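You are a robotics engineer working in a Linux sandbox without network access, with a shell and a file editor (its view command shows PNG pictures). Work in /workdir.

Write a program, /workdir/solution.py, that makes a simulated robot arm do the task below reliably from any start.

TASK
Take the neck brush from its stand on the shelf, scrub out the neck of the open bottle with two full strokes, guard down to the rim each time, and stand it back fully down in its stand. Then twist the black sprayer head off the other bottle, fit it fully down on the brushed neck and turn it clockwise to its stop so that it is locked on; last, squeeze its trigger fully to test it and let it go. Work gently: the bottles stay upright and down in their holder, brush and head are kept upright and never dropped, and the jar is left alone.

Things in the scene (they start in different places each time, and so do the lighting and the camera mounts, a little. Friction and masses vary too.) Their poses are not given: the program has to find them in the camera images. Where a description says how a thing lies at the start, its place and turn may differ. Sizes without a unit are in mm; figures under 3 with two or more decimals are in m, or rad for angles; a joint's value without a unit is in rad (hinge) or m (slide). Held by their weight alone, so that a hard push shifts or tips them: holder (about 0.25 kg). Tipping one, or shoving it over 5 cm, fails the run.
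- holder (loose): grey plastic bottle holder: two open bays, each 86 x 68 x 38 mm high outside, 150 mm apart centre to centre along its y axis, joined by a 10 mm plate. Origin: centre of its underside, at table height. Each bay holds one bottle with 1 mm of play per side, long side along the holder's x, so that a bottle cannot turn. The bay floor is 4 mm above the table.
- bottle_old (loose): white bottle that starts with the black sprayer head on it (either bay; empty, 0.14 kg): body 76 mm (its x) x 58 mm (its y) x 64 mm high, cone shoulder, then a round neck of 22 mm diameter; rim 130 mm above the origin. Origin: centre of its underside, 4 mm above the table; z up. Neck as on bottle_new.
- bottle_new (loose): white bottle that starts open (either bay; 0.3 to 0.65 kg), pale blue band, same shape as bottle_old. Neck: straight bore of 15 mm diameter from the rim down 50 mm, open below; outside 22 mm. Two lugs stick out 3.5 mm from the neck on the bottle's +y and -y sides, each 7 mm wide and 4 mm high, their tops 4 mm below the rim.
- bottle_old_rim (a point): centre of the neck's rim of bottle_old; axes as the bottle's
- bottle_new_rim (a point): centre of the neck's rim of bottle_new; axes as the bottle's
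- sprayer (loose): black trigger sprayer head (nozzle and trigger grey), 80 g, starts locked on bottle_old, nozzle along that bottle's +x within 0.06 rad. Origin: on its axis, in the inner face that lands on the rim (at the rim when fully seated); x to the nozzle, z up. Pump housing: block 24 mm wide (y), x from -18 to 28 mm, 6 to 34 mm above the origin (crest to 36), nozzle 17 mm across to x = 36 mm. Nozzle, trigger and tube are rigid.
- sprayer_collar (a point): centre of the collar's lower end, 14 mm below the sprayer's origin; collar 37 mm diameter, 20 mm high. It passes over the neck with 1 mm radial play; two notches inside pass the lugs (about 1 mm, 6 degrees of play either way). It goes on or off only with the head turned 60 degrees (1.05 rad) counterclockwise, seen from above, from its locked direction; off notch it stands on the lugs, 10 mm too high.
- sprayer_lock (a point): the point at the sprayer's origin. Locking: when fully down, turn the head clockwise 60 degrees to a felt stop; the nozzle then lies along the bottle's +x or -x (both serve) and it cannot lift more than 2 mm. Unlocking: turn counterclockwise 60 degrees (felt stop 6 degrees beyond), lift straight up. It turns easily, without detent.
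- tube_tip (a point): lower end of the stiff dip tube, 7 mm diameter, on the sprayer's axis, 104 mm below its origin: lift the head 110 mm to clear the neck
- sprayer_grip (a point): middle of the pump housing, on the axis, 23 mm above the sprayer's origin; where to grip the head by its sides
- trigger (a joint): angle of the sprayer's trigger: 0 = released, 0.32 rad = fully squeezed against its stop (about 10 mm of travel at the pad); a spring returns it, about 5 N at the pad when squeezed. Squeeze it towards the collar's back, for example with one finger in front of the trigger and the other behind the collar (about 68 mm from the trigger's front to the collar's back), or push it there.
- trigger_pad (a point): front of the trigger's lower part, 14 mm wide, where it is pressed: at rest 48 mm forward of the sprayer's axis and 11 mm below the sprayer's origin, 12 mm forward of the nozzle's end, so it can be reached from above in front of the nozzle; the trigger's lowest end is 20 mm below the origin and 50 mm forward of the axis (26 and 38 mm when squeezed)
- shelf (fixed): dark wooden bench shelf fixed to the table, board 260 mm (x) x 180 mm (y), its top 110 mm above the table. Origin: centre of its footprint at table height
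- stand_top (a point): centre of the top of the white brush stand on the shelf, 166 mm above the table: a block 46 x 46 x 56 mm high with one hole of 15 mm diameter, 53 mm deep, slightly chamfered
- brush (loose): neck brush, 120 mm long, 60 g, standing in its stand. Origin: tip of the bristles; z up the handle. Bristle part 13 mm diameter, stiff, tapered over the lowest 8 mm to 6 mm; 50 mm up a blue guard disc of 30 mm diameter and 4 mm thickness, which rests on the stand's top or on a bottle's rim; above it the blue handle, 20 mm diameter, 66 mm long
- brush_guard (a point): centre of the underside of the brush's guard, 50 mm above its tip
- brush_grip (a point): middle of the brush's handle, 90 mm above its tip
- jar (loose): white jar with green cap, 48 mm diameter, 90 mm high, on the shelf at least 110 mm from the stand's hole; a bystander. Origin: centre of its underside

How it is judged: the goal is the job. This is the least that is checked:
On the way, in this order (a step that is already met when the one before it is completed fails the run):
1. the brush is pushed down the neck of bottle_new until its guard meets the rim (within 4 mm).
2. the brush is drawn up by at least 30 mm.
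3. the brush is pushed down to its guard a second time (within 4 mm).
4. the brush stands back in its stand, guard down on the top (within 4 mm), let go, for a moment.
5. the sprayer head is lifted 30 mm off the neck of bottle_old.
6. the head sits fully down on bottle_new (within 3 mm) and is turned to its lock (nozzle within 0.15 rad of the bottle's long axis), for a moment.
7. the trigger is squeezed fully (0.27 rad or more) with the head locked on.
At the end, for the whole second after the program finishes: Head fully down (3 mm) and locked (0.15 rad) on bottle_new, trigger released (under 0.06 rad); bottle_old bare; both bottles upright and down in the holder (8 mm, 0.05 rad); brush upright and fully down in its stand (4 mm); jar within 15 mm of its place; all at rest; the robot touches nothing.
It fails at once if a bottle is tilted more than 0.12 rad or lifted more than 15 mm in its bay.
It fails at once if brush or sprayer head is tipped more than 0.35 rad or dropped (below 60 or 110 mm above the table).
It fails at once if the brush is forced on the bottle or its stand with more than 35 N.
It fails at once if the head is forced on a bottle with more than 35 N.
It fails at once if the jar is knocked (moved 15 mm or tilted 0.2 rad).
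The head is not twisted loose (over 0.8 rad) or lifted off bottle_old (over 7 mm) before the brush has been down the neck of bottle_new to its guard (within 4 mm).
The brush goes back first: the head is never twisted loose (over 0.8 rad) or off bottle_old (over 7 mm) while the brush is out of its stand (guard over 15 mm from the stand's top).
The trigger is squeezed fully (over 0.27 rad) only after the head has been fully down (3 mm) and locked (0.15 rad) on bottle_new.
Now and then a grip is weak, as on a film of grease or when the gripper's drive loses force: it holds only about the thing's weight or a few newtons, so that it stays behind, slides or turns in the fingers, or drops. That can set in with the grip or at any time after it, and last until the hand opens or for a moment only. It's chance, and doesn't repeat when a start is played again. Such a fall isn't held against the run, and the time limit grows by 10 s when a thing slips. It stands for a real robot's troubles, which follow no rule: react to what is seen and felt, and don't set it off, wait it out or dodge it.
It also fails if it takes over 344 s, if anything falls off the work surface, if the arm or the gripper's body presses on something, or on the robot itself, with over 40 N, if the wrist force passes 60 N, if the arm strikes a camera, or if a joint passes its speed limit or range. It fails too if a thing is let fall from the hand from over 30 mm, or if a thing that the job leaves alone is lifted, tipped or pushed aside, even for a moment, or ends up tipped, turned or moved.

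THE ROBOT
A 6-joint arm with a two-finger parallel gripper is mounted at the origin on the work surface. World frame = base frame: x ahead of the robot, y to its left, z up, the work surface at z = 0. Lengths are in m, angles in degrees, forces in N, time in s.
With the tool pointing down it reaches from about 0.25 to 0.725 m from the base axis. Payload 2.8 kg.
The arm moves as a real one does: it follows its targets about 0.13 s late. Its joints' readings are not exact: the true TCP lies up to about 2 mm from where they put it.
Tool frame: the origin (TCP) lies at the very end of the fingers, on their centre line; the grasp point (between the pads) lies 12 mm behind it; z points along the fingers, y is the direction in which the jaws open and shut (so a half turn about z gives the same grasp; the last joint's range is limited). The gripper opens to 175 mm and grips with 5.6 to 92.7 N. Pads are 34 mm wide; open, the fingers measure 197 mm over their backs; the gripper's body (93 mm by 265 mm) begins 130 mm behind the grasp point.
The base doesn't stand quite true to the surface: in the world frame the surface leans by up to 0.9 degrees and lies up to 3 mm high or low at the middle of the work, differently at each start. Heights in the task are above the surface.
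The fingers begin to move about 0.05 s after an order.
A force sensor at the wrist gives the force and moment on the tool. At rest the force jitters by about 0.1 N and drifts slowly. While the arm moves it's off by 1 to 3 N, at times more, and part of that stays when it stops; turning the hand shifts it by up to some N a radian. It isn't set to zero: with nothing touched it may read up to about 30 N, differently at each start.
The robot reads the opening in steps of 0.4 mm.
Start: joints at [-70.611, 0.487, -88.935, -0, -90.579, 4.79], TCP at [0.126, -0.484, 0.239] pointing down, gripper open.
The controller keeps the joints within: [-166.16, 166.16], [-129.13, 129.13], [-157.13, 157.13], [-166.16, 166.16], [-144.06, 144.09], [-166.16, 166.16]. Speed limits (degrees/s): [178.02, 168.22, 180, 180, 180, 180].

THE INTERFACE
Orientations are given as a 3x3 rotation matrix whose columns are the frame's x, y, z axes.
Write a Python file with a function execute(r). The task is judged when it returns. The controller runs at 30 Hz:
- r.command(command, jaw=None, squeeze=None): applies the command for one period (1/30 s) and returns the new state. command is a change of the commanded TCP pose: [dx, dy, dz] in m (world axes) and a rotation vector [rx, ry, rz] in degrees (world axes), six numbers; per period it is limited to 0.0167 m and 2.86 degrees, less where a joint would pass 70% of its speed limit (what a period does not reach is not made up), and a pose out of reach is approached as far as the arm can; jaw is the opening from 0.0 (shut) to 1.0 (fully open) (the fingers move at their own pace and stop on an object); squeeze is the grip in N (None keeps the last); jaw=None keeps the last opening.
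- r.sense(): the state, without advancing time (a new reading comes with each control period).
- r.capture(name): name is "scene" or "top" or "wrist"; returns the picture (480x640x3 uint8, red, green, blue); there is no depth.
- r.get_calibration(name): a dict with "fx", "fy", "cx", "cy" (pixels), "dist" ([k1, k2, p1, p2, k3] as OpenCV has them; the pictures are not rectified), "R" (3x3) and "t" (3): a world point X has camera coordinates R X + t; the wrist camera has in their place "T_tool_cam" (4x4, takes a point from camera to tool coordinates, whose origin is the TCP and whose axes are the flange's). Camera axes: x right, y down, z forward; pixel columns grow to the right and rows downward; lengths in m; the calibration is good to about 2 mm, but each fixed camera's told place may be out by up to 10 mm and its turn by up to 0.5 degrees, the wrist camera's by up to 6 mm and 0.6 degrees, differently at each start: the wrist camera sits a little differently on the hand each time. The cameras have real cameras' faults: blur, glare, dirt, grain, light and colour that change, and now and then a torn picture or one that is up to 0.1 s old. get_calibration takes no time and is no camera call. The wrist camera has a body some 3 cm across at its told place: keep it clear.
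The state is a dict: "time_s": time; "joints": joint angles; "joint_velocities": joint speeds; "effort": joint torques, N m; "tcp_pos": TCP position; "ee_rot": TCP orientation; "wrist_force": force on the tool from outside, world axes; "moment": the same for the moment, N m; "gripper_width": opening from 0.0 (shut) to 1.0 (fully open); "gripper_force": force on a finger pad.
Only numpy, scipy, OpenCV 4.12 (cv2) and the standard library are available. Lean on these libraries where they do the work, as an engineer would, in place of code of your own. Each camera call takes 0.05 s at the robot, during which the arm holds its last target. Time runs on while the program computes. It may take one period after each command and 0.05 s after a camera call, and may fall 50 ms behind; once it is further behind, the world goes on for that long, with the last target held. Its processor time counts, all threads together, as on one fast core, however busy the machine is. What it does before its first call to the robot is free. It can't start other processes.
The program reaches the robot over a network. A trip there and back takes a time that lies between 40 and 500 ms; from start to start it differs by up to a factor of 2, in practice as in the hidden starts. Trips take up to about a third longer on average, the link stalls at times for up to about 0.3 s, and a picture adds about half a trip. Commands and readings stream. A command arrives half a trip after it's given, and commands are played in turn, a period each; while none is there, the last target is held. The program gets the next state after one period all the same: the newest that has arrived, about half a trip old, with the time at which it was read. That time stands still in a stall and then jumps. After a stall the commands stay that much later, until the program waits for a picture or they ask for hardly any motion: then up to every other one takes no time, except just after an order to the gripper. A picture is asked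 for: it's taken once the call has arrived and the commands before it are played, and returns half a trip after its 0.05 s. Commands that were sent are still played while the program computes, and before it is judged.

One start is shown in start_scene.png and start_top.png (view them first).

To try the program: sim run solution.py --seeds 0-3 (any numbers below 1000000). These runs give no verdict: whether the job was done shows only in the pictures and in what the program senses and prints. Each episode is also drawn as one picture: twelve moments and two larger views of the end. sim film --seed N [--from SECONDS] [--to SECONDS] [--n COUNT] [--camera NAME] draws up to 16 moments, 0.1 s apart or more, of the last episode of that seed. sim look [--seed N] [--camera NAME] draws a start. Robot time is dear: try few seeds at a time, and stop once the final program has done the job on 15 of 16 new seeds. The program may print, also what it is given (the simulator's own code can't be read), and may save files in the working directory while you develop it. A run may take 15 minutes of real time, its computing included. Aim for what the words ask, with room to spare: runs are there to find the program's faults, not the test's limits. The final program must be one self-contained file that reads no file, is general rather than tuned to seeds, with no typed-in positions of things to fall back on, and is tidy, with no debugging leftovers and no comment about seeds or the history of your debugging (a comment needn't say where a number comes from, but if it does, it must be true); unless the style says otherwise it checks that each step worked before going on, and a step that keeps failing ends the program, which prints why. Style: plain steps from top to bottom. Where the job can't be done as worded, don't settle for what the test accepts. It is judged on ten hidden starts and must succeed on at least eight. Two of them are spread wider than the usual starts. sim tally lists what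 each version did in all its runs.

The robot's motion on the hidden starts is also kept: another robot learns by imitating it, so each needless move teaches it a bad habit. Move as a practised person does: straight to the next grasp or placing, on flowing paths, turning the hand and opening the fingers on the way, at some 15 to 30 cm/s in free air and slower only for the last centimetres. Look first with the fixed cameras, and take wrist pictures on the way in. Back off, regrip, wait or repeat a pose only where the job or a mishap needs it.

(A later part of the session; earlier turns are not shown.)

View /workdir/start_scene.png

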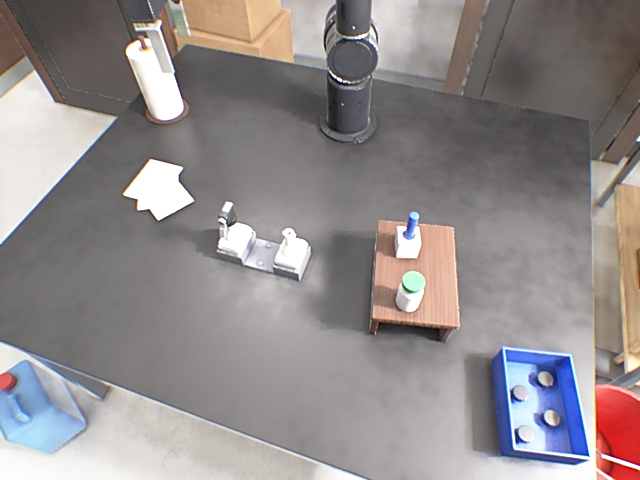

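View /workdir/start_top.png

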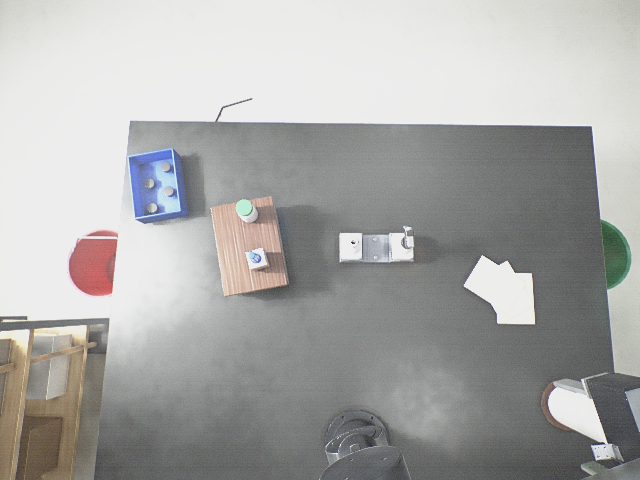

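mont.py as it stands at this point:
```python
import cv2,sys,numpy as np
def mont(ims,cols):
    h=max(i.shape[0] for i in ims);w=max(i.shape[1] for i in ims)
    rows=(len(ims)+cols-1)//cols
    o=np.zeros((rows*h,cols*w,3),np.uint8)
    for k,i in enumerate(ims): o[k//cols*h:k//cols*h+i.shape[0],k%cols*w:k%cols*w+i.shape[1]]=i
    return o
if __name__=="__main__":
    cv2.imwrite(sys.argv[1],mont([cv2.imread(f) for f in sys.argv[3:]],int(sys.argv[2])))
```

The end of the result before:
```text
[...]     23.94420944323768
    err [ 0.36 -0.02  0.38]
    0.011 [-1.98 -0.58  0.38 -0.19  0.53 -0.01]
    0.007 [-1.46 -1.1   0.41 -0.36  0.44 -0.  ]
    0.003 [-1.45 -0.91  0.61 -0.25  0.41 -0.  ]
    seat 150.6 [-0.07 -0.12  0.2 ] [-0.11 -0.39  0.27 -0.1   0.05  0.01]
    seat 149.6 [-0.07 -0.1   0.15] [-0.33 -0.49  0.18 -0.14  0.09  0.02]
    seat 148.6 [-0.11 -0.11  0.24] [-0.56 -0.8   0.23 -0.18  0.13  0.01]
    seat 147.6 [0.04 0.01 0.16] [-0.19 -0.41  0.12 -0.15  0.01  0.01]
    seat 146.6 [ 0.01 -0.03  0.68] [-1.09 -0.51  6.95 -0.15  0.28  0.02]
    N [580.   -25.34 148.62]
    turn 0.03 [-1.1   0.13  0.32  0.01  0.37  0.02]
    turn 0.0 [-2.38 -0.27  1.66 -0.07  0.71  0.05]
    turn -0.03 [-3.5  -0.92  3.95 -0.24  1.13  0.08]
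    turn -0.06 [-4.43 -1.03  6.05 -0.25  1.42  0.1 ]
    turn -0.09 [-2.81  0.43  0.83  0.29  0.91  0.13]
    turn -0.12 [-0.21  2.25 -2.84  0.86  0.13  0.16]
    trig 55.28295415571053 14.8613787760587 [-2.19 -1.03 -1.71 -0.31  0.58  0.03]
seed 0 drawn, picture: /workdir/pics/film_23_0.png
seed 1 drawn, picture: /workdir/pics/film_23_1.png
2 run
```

```bash
cd /workdir; cat > v5.py <<'E'
import pickle,sys,cv2
from mont import mont
D=pickle.load(open(f'd/r_{sys.argv[1]}.pkl','rb'))
o=[]
for n,im,s,k in D['pics']:
    if n=='wrist':
        im=im[...,::-1].copy(); cv2.putText(im,f"{s['time_s']:.1f}",(10,470),0,1,(0,255,255),2); o.append(im)
cv2.imwrite(sys.argv[2] if len(sys.argv)>2 else 'm1.png',mont(o,3 if len(o)<10 else 4))
E
python3 v5.py 92820; python3 v5.py 119161 m2.png
```

View /workdir/m1.png

View /workdir/m2.png

View /workdir/pics/film_23_1.png

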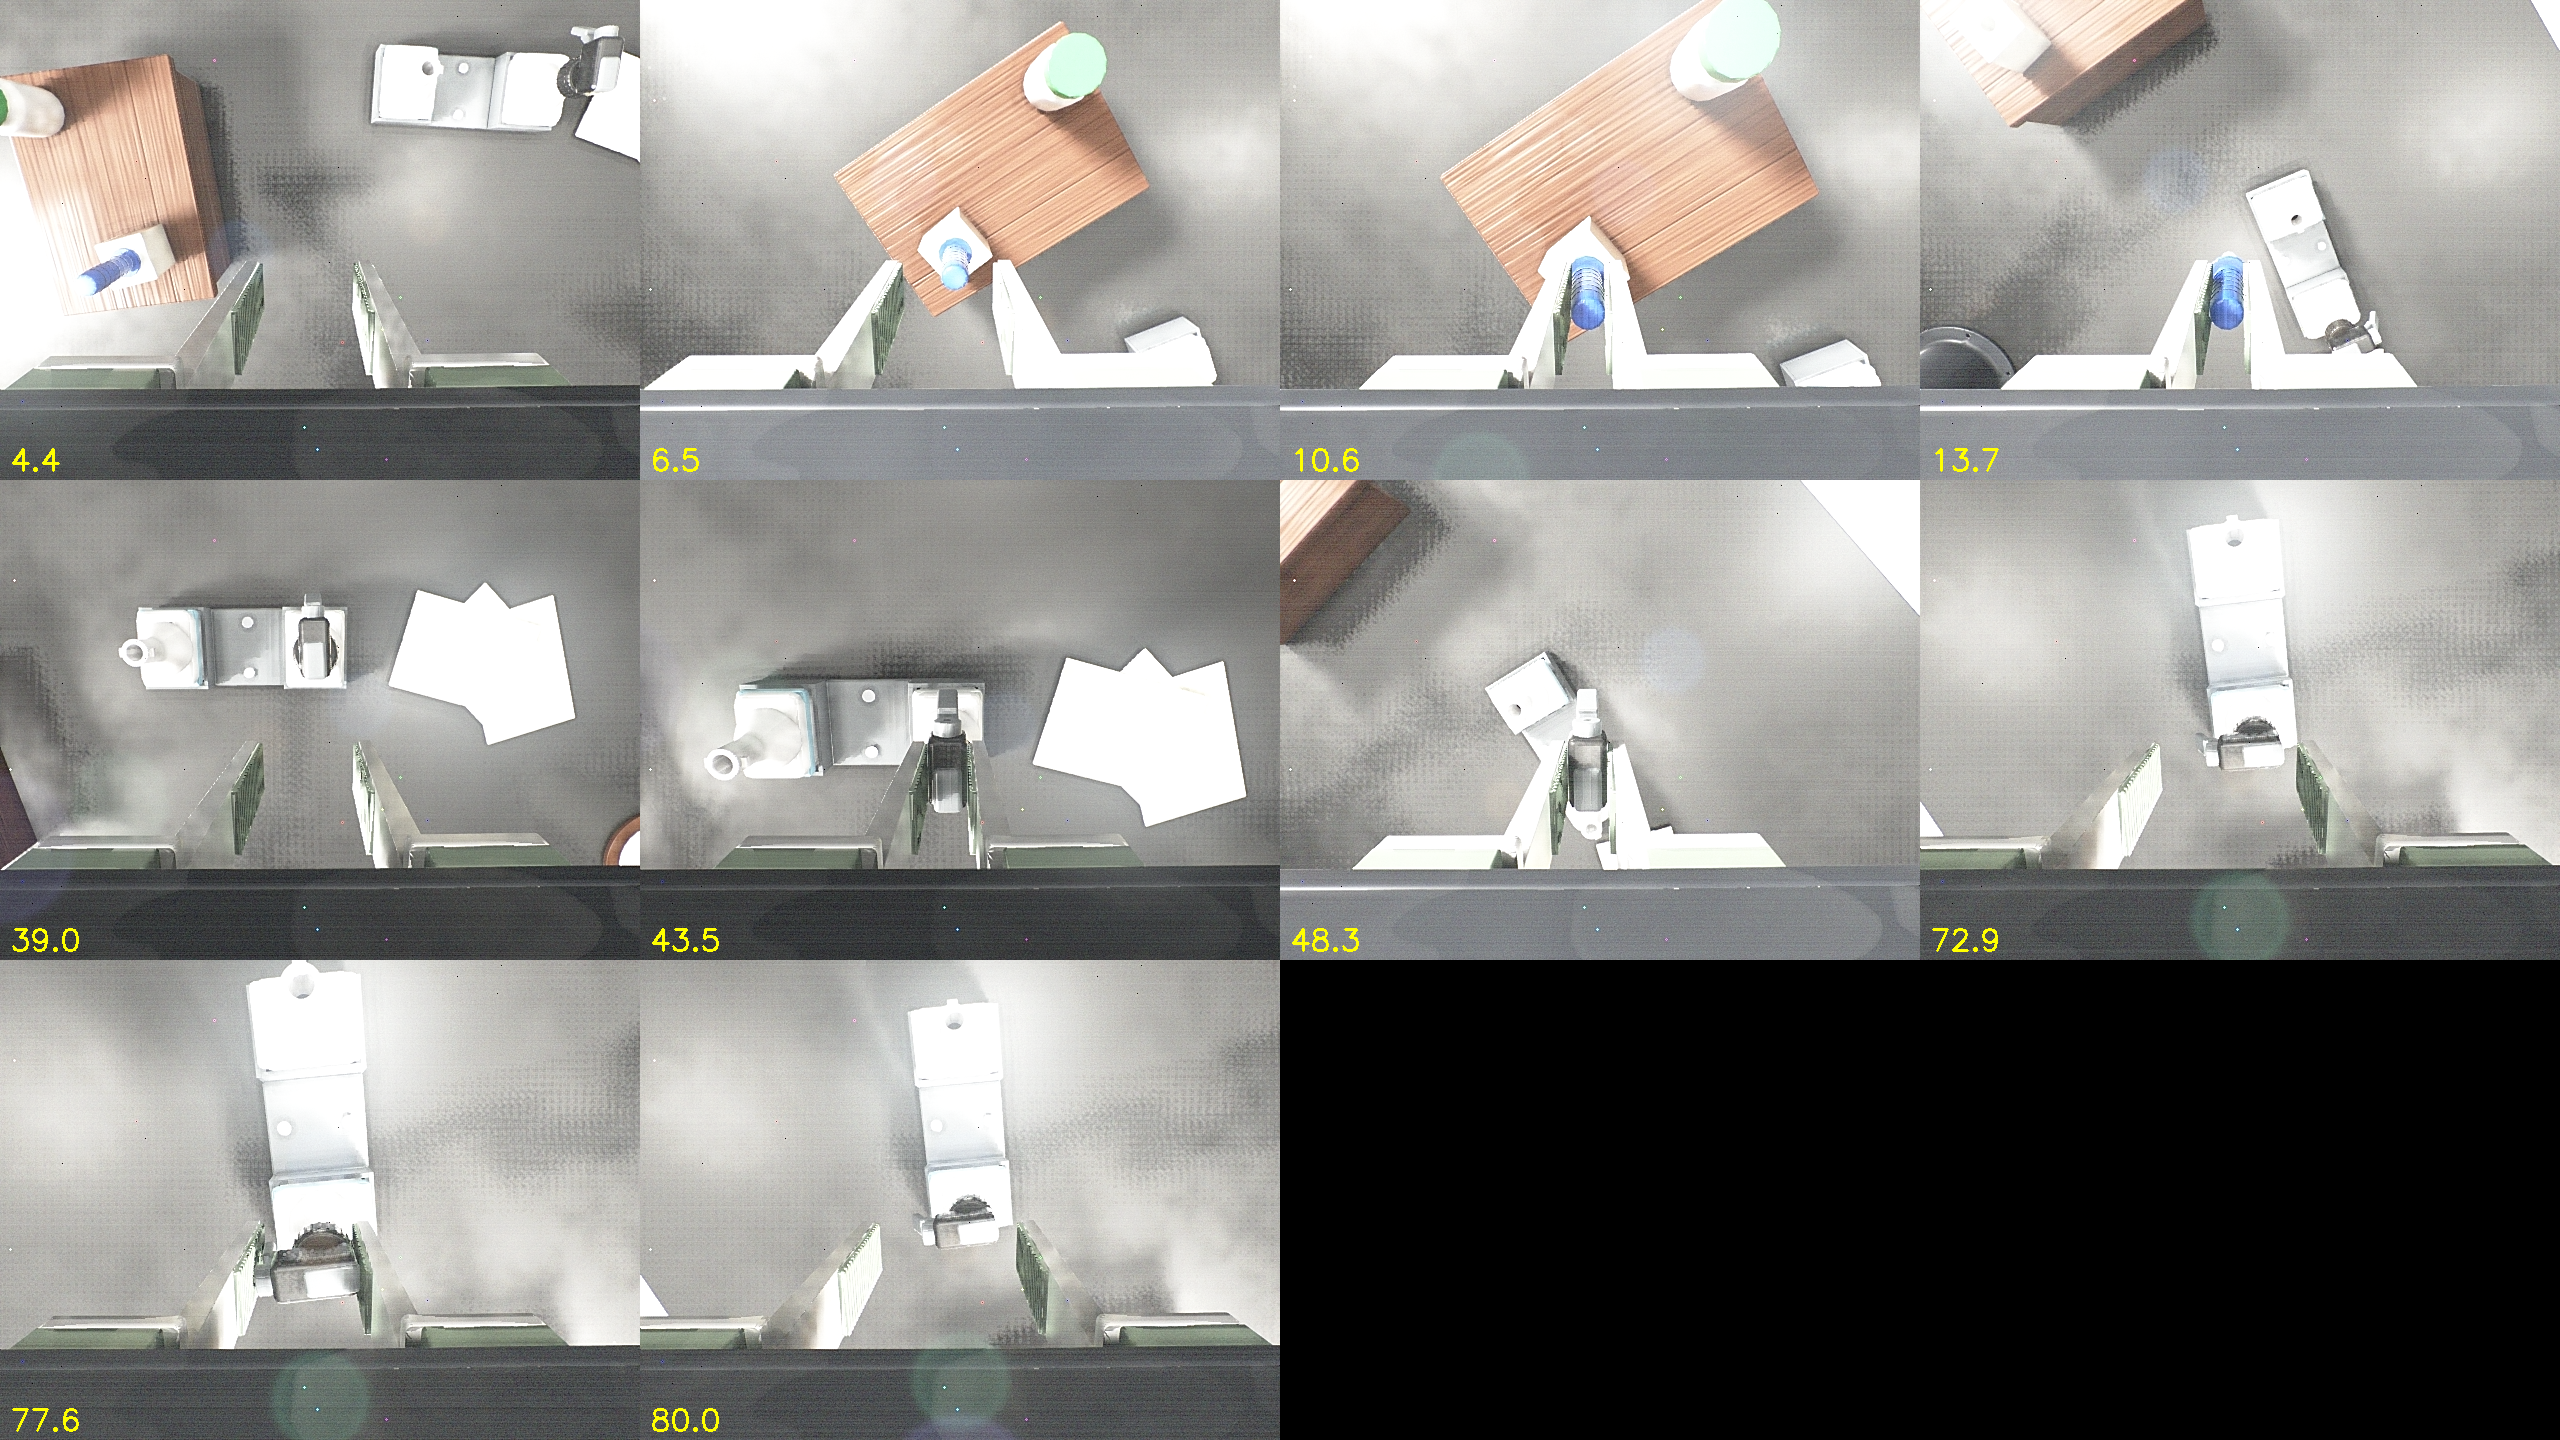

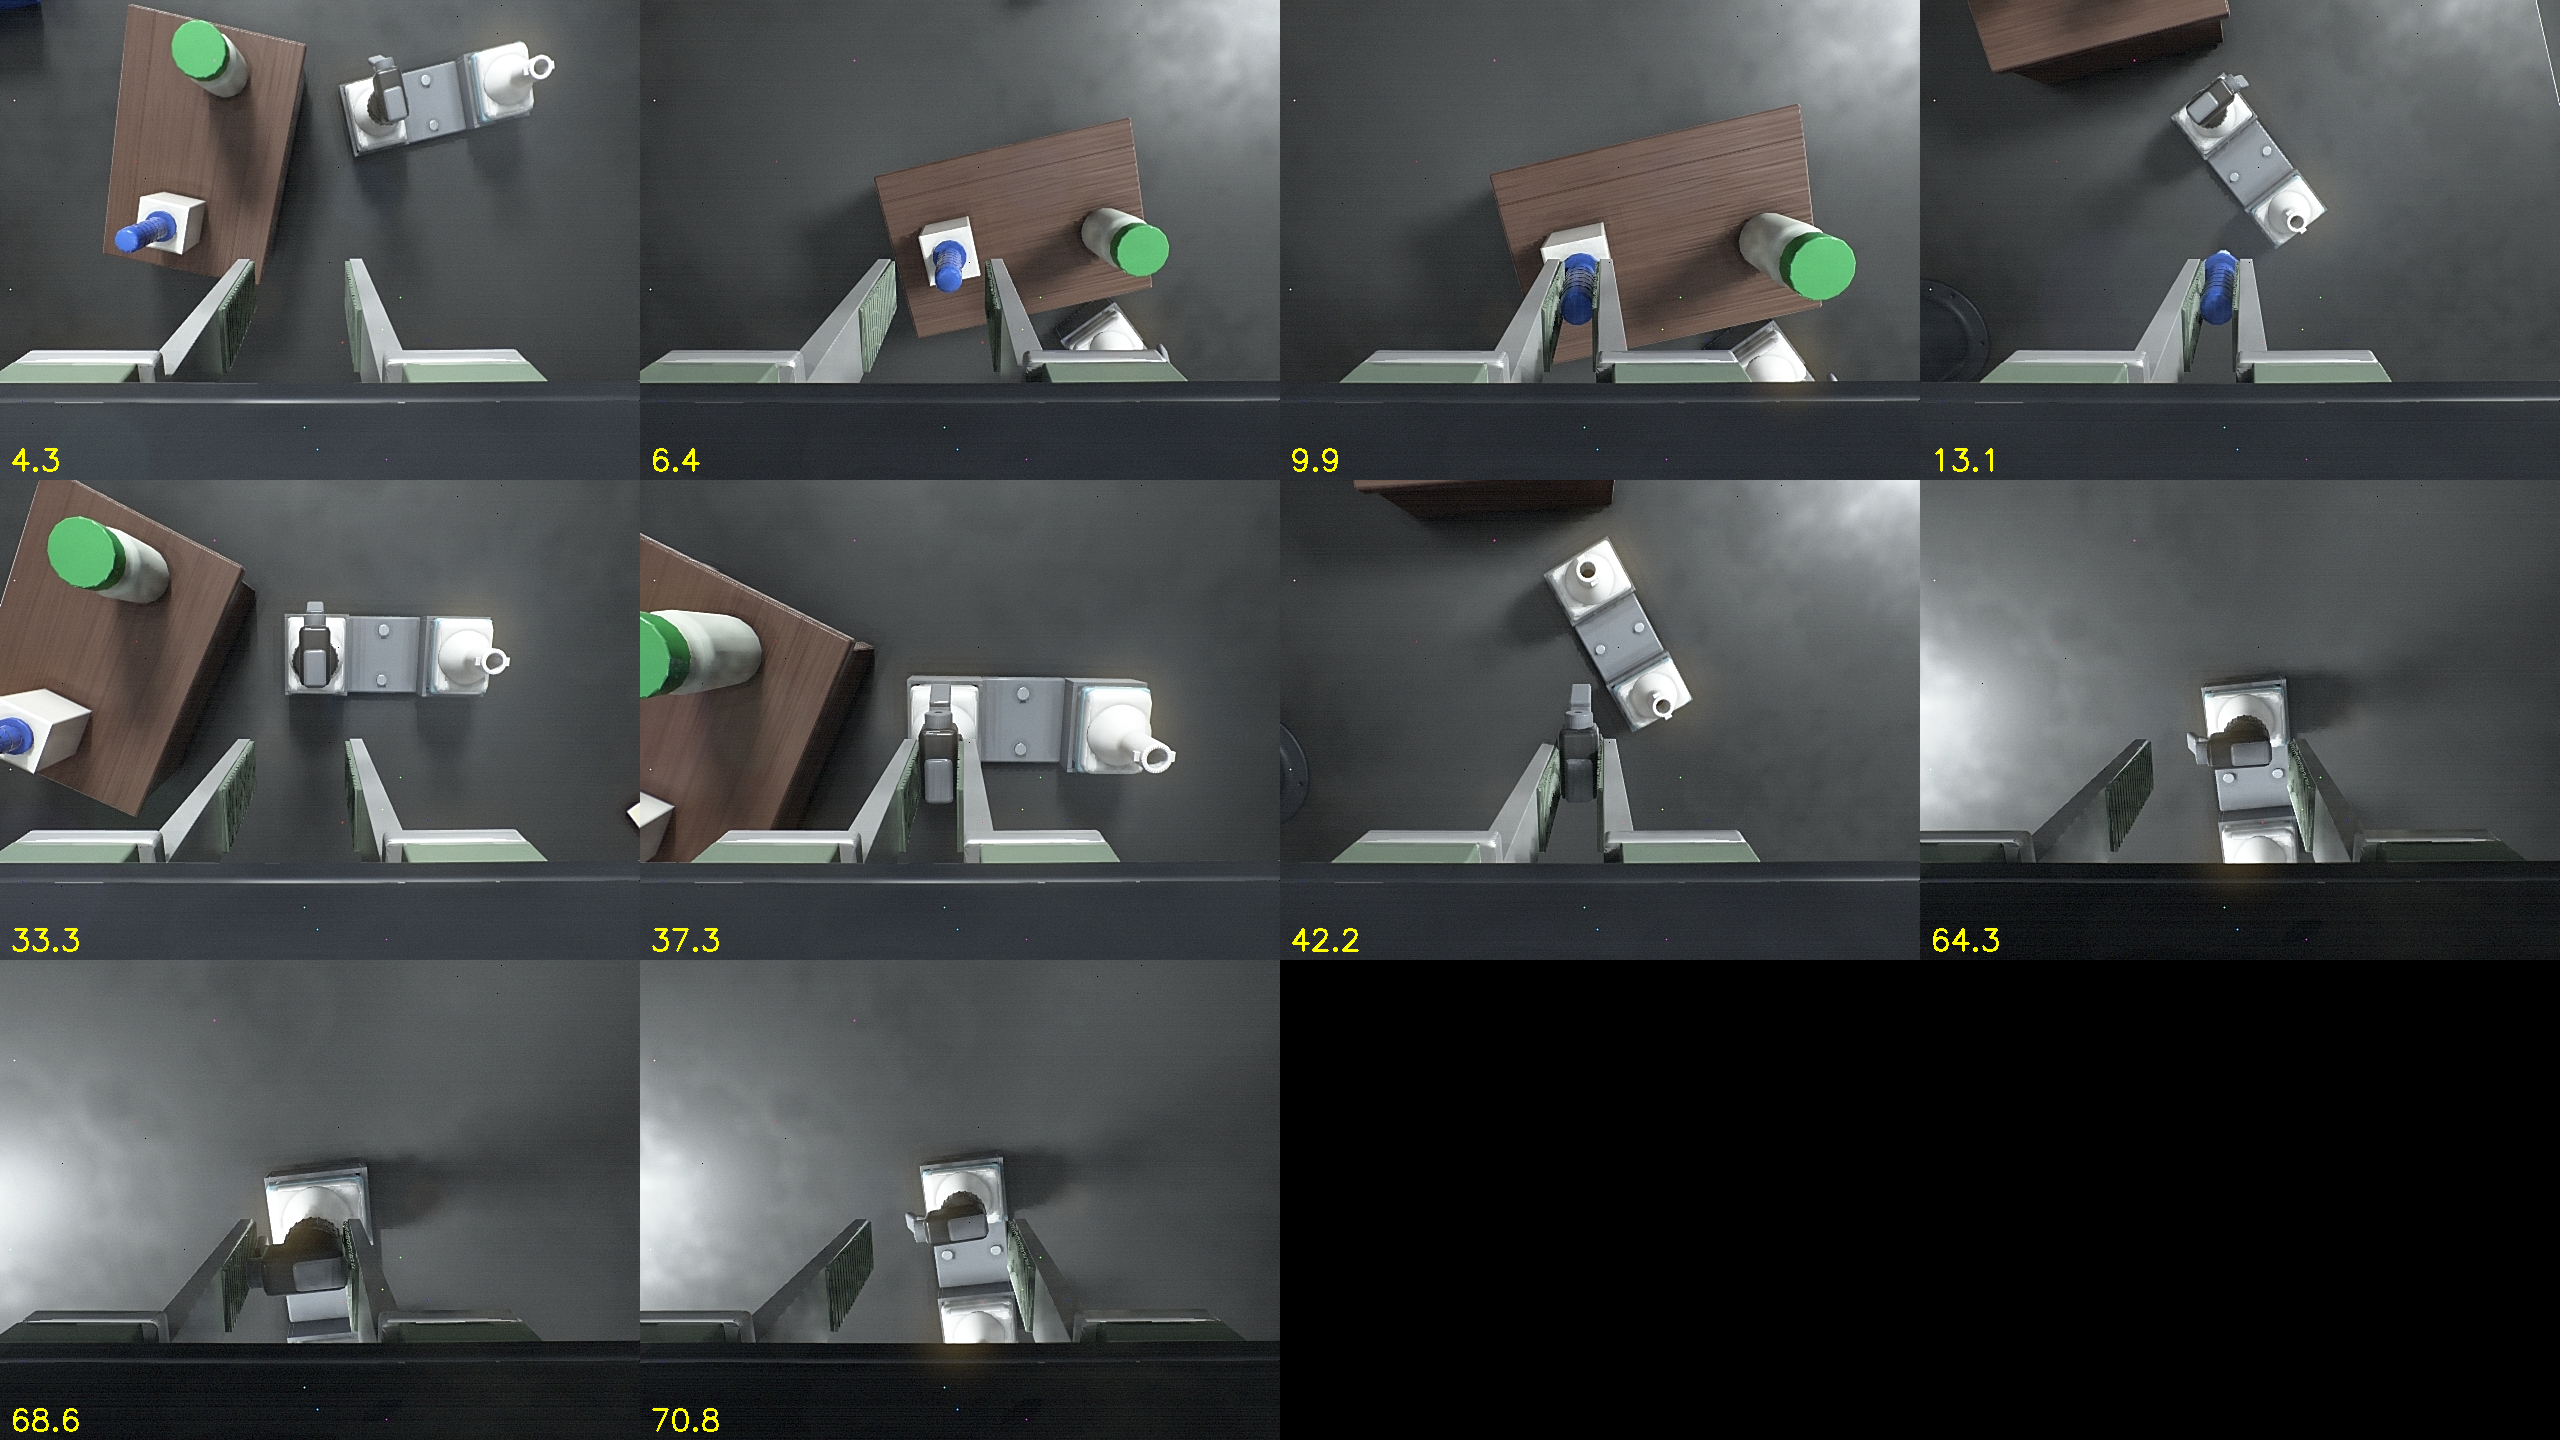

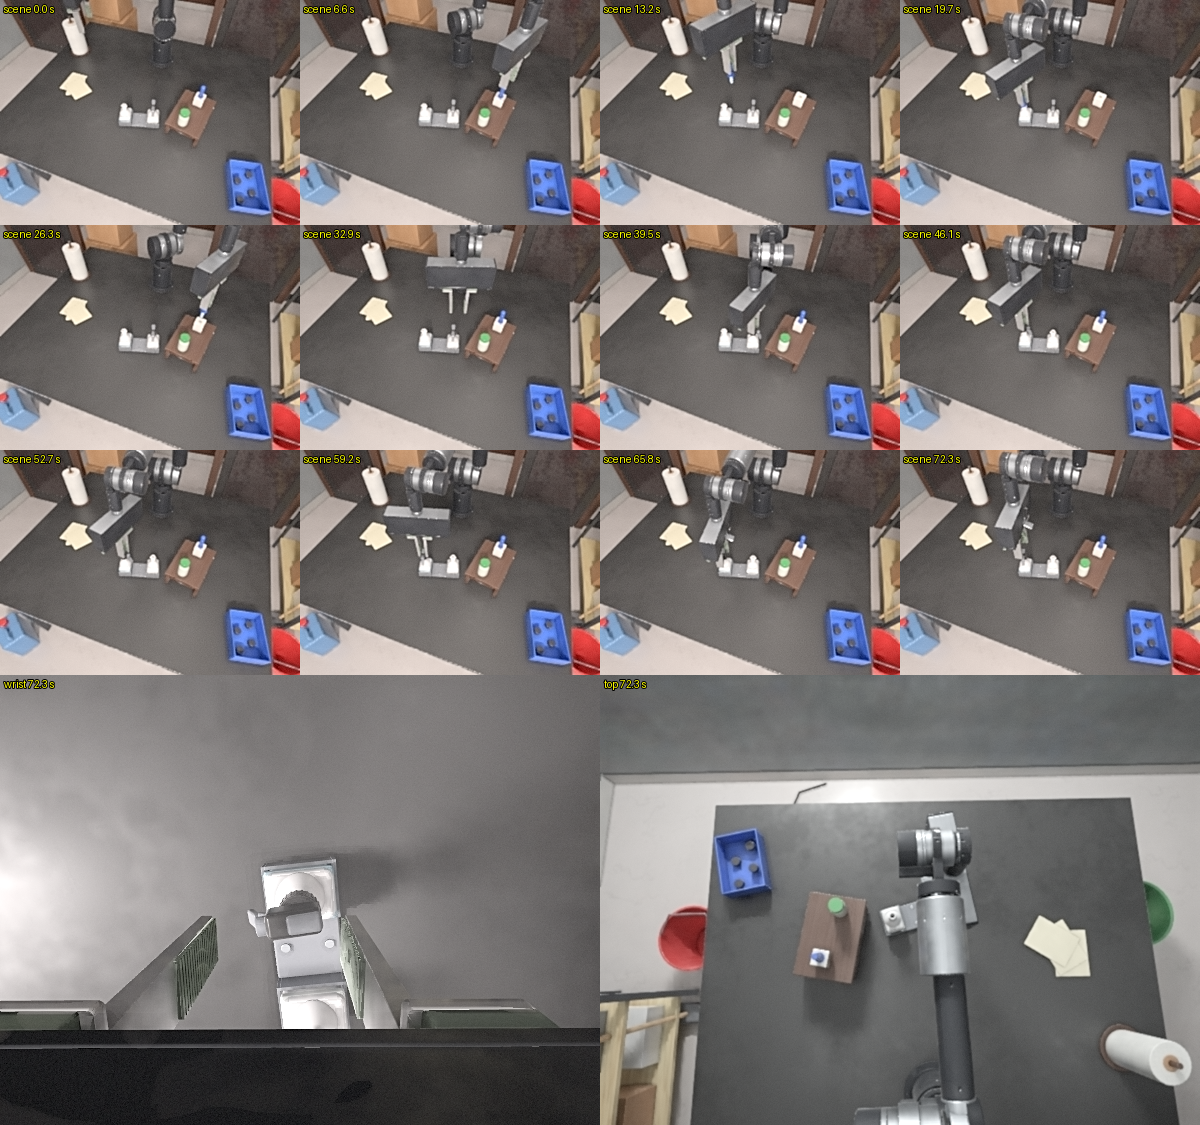

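```bash
cd /workdir; python3 -c "import matplotlib" ; cat > plot.py <<'E'
import pickle,sys,cv2,numpy as np
D=pickle.load(open(f'd/r_{sys.argv[1]}.pkl','rb'))
L=D['log'];t=np.array([l[3]['time_s'] for l in L])
a,b=(float(sys.argv[2]),float(sys.argv[3])) if len(sys.argv)>3 else (0,1e9)
g=lambda k:np.array([l[3][k] for l in L])
P=g('tcp_pos');R=g('ee_rot');F=g('wrist_force');M=g('moment');C=np.array([l[0] for l in L])[:,:3]+D['p0']['tcp_pos']
yaw=np.unwrap(np.arctan2(R[:,1,0],R[:,0,0]))
m=(t>=a)&(t<=b);i0=np.argmax(m)
rows=[('z',[P[:,2]*1000,C[:,2]*1000]),('xy err',list(np.clip((P-C)[:,:2]*1000,-2,2).T)),('yaw',[np.degrees(yaw)]),('Fxyz',list((F-F[i0]).T)),('Mz',[M[:,2]]),('w',[g('gripper_width')*175]),('gf',[g('gripper_force')])]
W,H=1800,190;im=np.full((H*len(rows)+20,W+80,3),255,'u1');T=t[m];X=lambda x:70+(x-T[0])/(T[-1]-T[0])*W
for k in range(int(T[0])+1,int(T[-1])+1):
    cv2.line(im,(int(X(k)),0),(int(X(k)),H*len(rows)),(225,225,225))
    if T[-1]-T[0]<45 or k%5==0: cv2.putText(im,str(k),(int(X(k))-8,H*len(rows)+15),0,.45,(0,0,0))
for r,(n,ys) in enumerate(rows):
    lo=min(y[m].min() for y in ys);hi=max(y[m].max() for y in ys)+1e-6;Y=lambda y:r*H+10+(hi-y)/(hi-lo)*(H-20)
    for v in np.linspace(lo,hi,5): cv2.line(im,(70,int(Y(v))),(W+70,int(Y(v))),(215,215,215)); cv2.putText(im,f'{v:.4g}',(2,int(Y(v))+4),0,.42,(0,0,0))
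    cv2.putText(im,n,(80,r*H+25),0,.6,(0,0,0))
    for y,c in zip(ys,[(0,0,220),(0,150,0),(220,0,0)]): cv2.polylines(im,[np.c_[X(T),Y(y[m])].astype('i4')],False,c,1,cv2.LINE_AA)
cv2.imwrite(sys.argv[4] if len(sys.argv)>4 else 'm1.png',im)
E
python3 plot.py 119161 6 32; python3 plot.py 119161 34 72 m2.png
```

View /workdir/m1.png

View /workdir/m2.png

```text
Traceback (most recent call last):
  File "<string>", line 1, in <module>
    import matplotlib
ModuleNotFoundError: No module named 'matplotlib'
```

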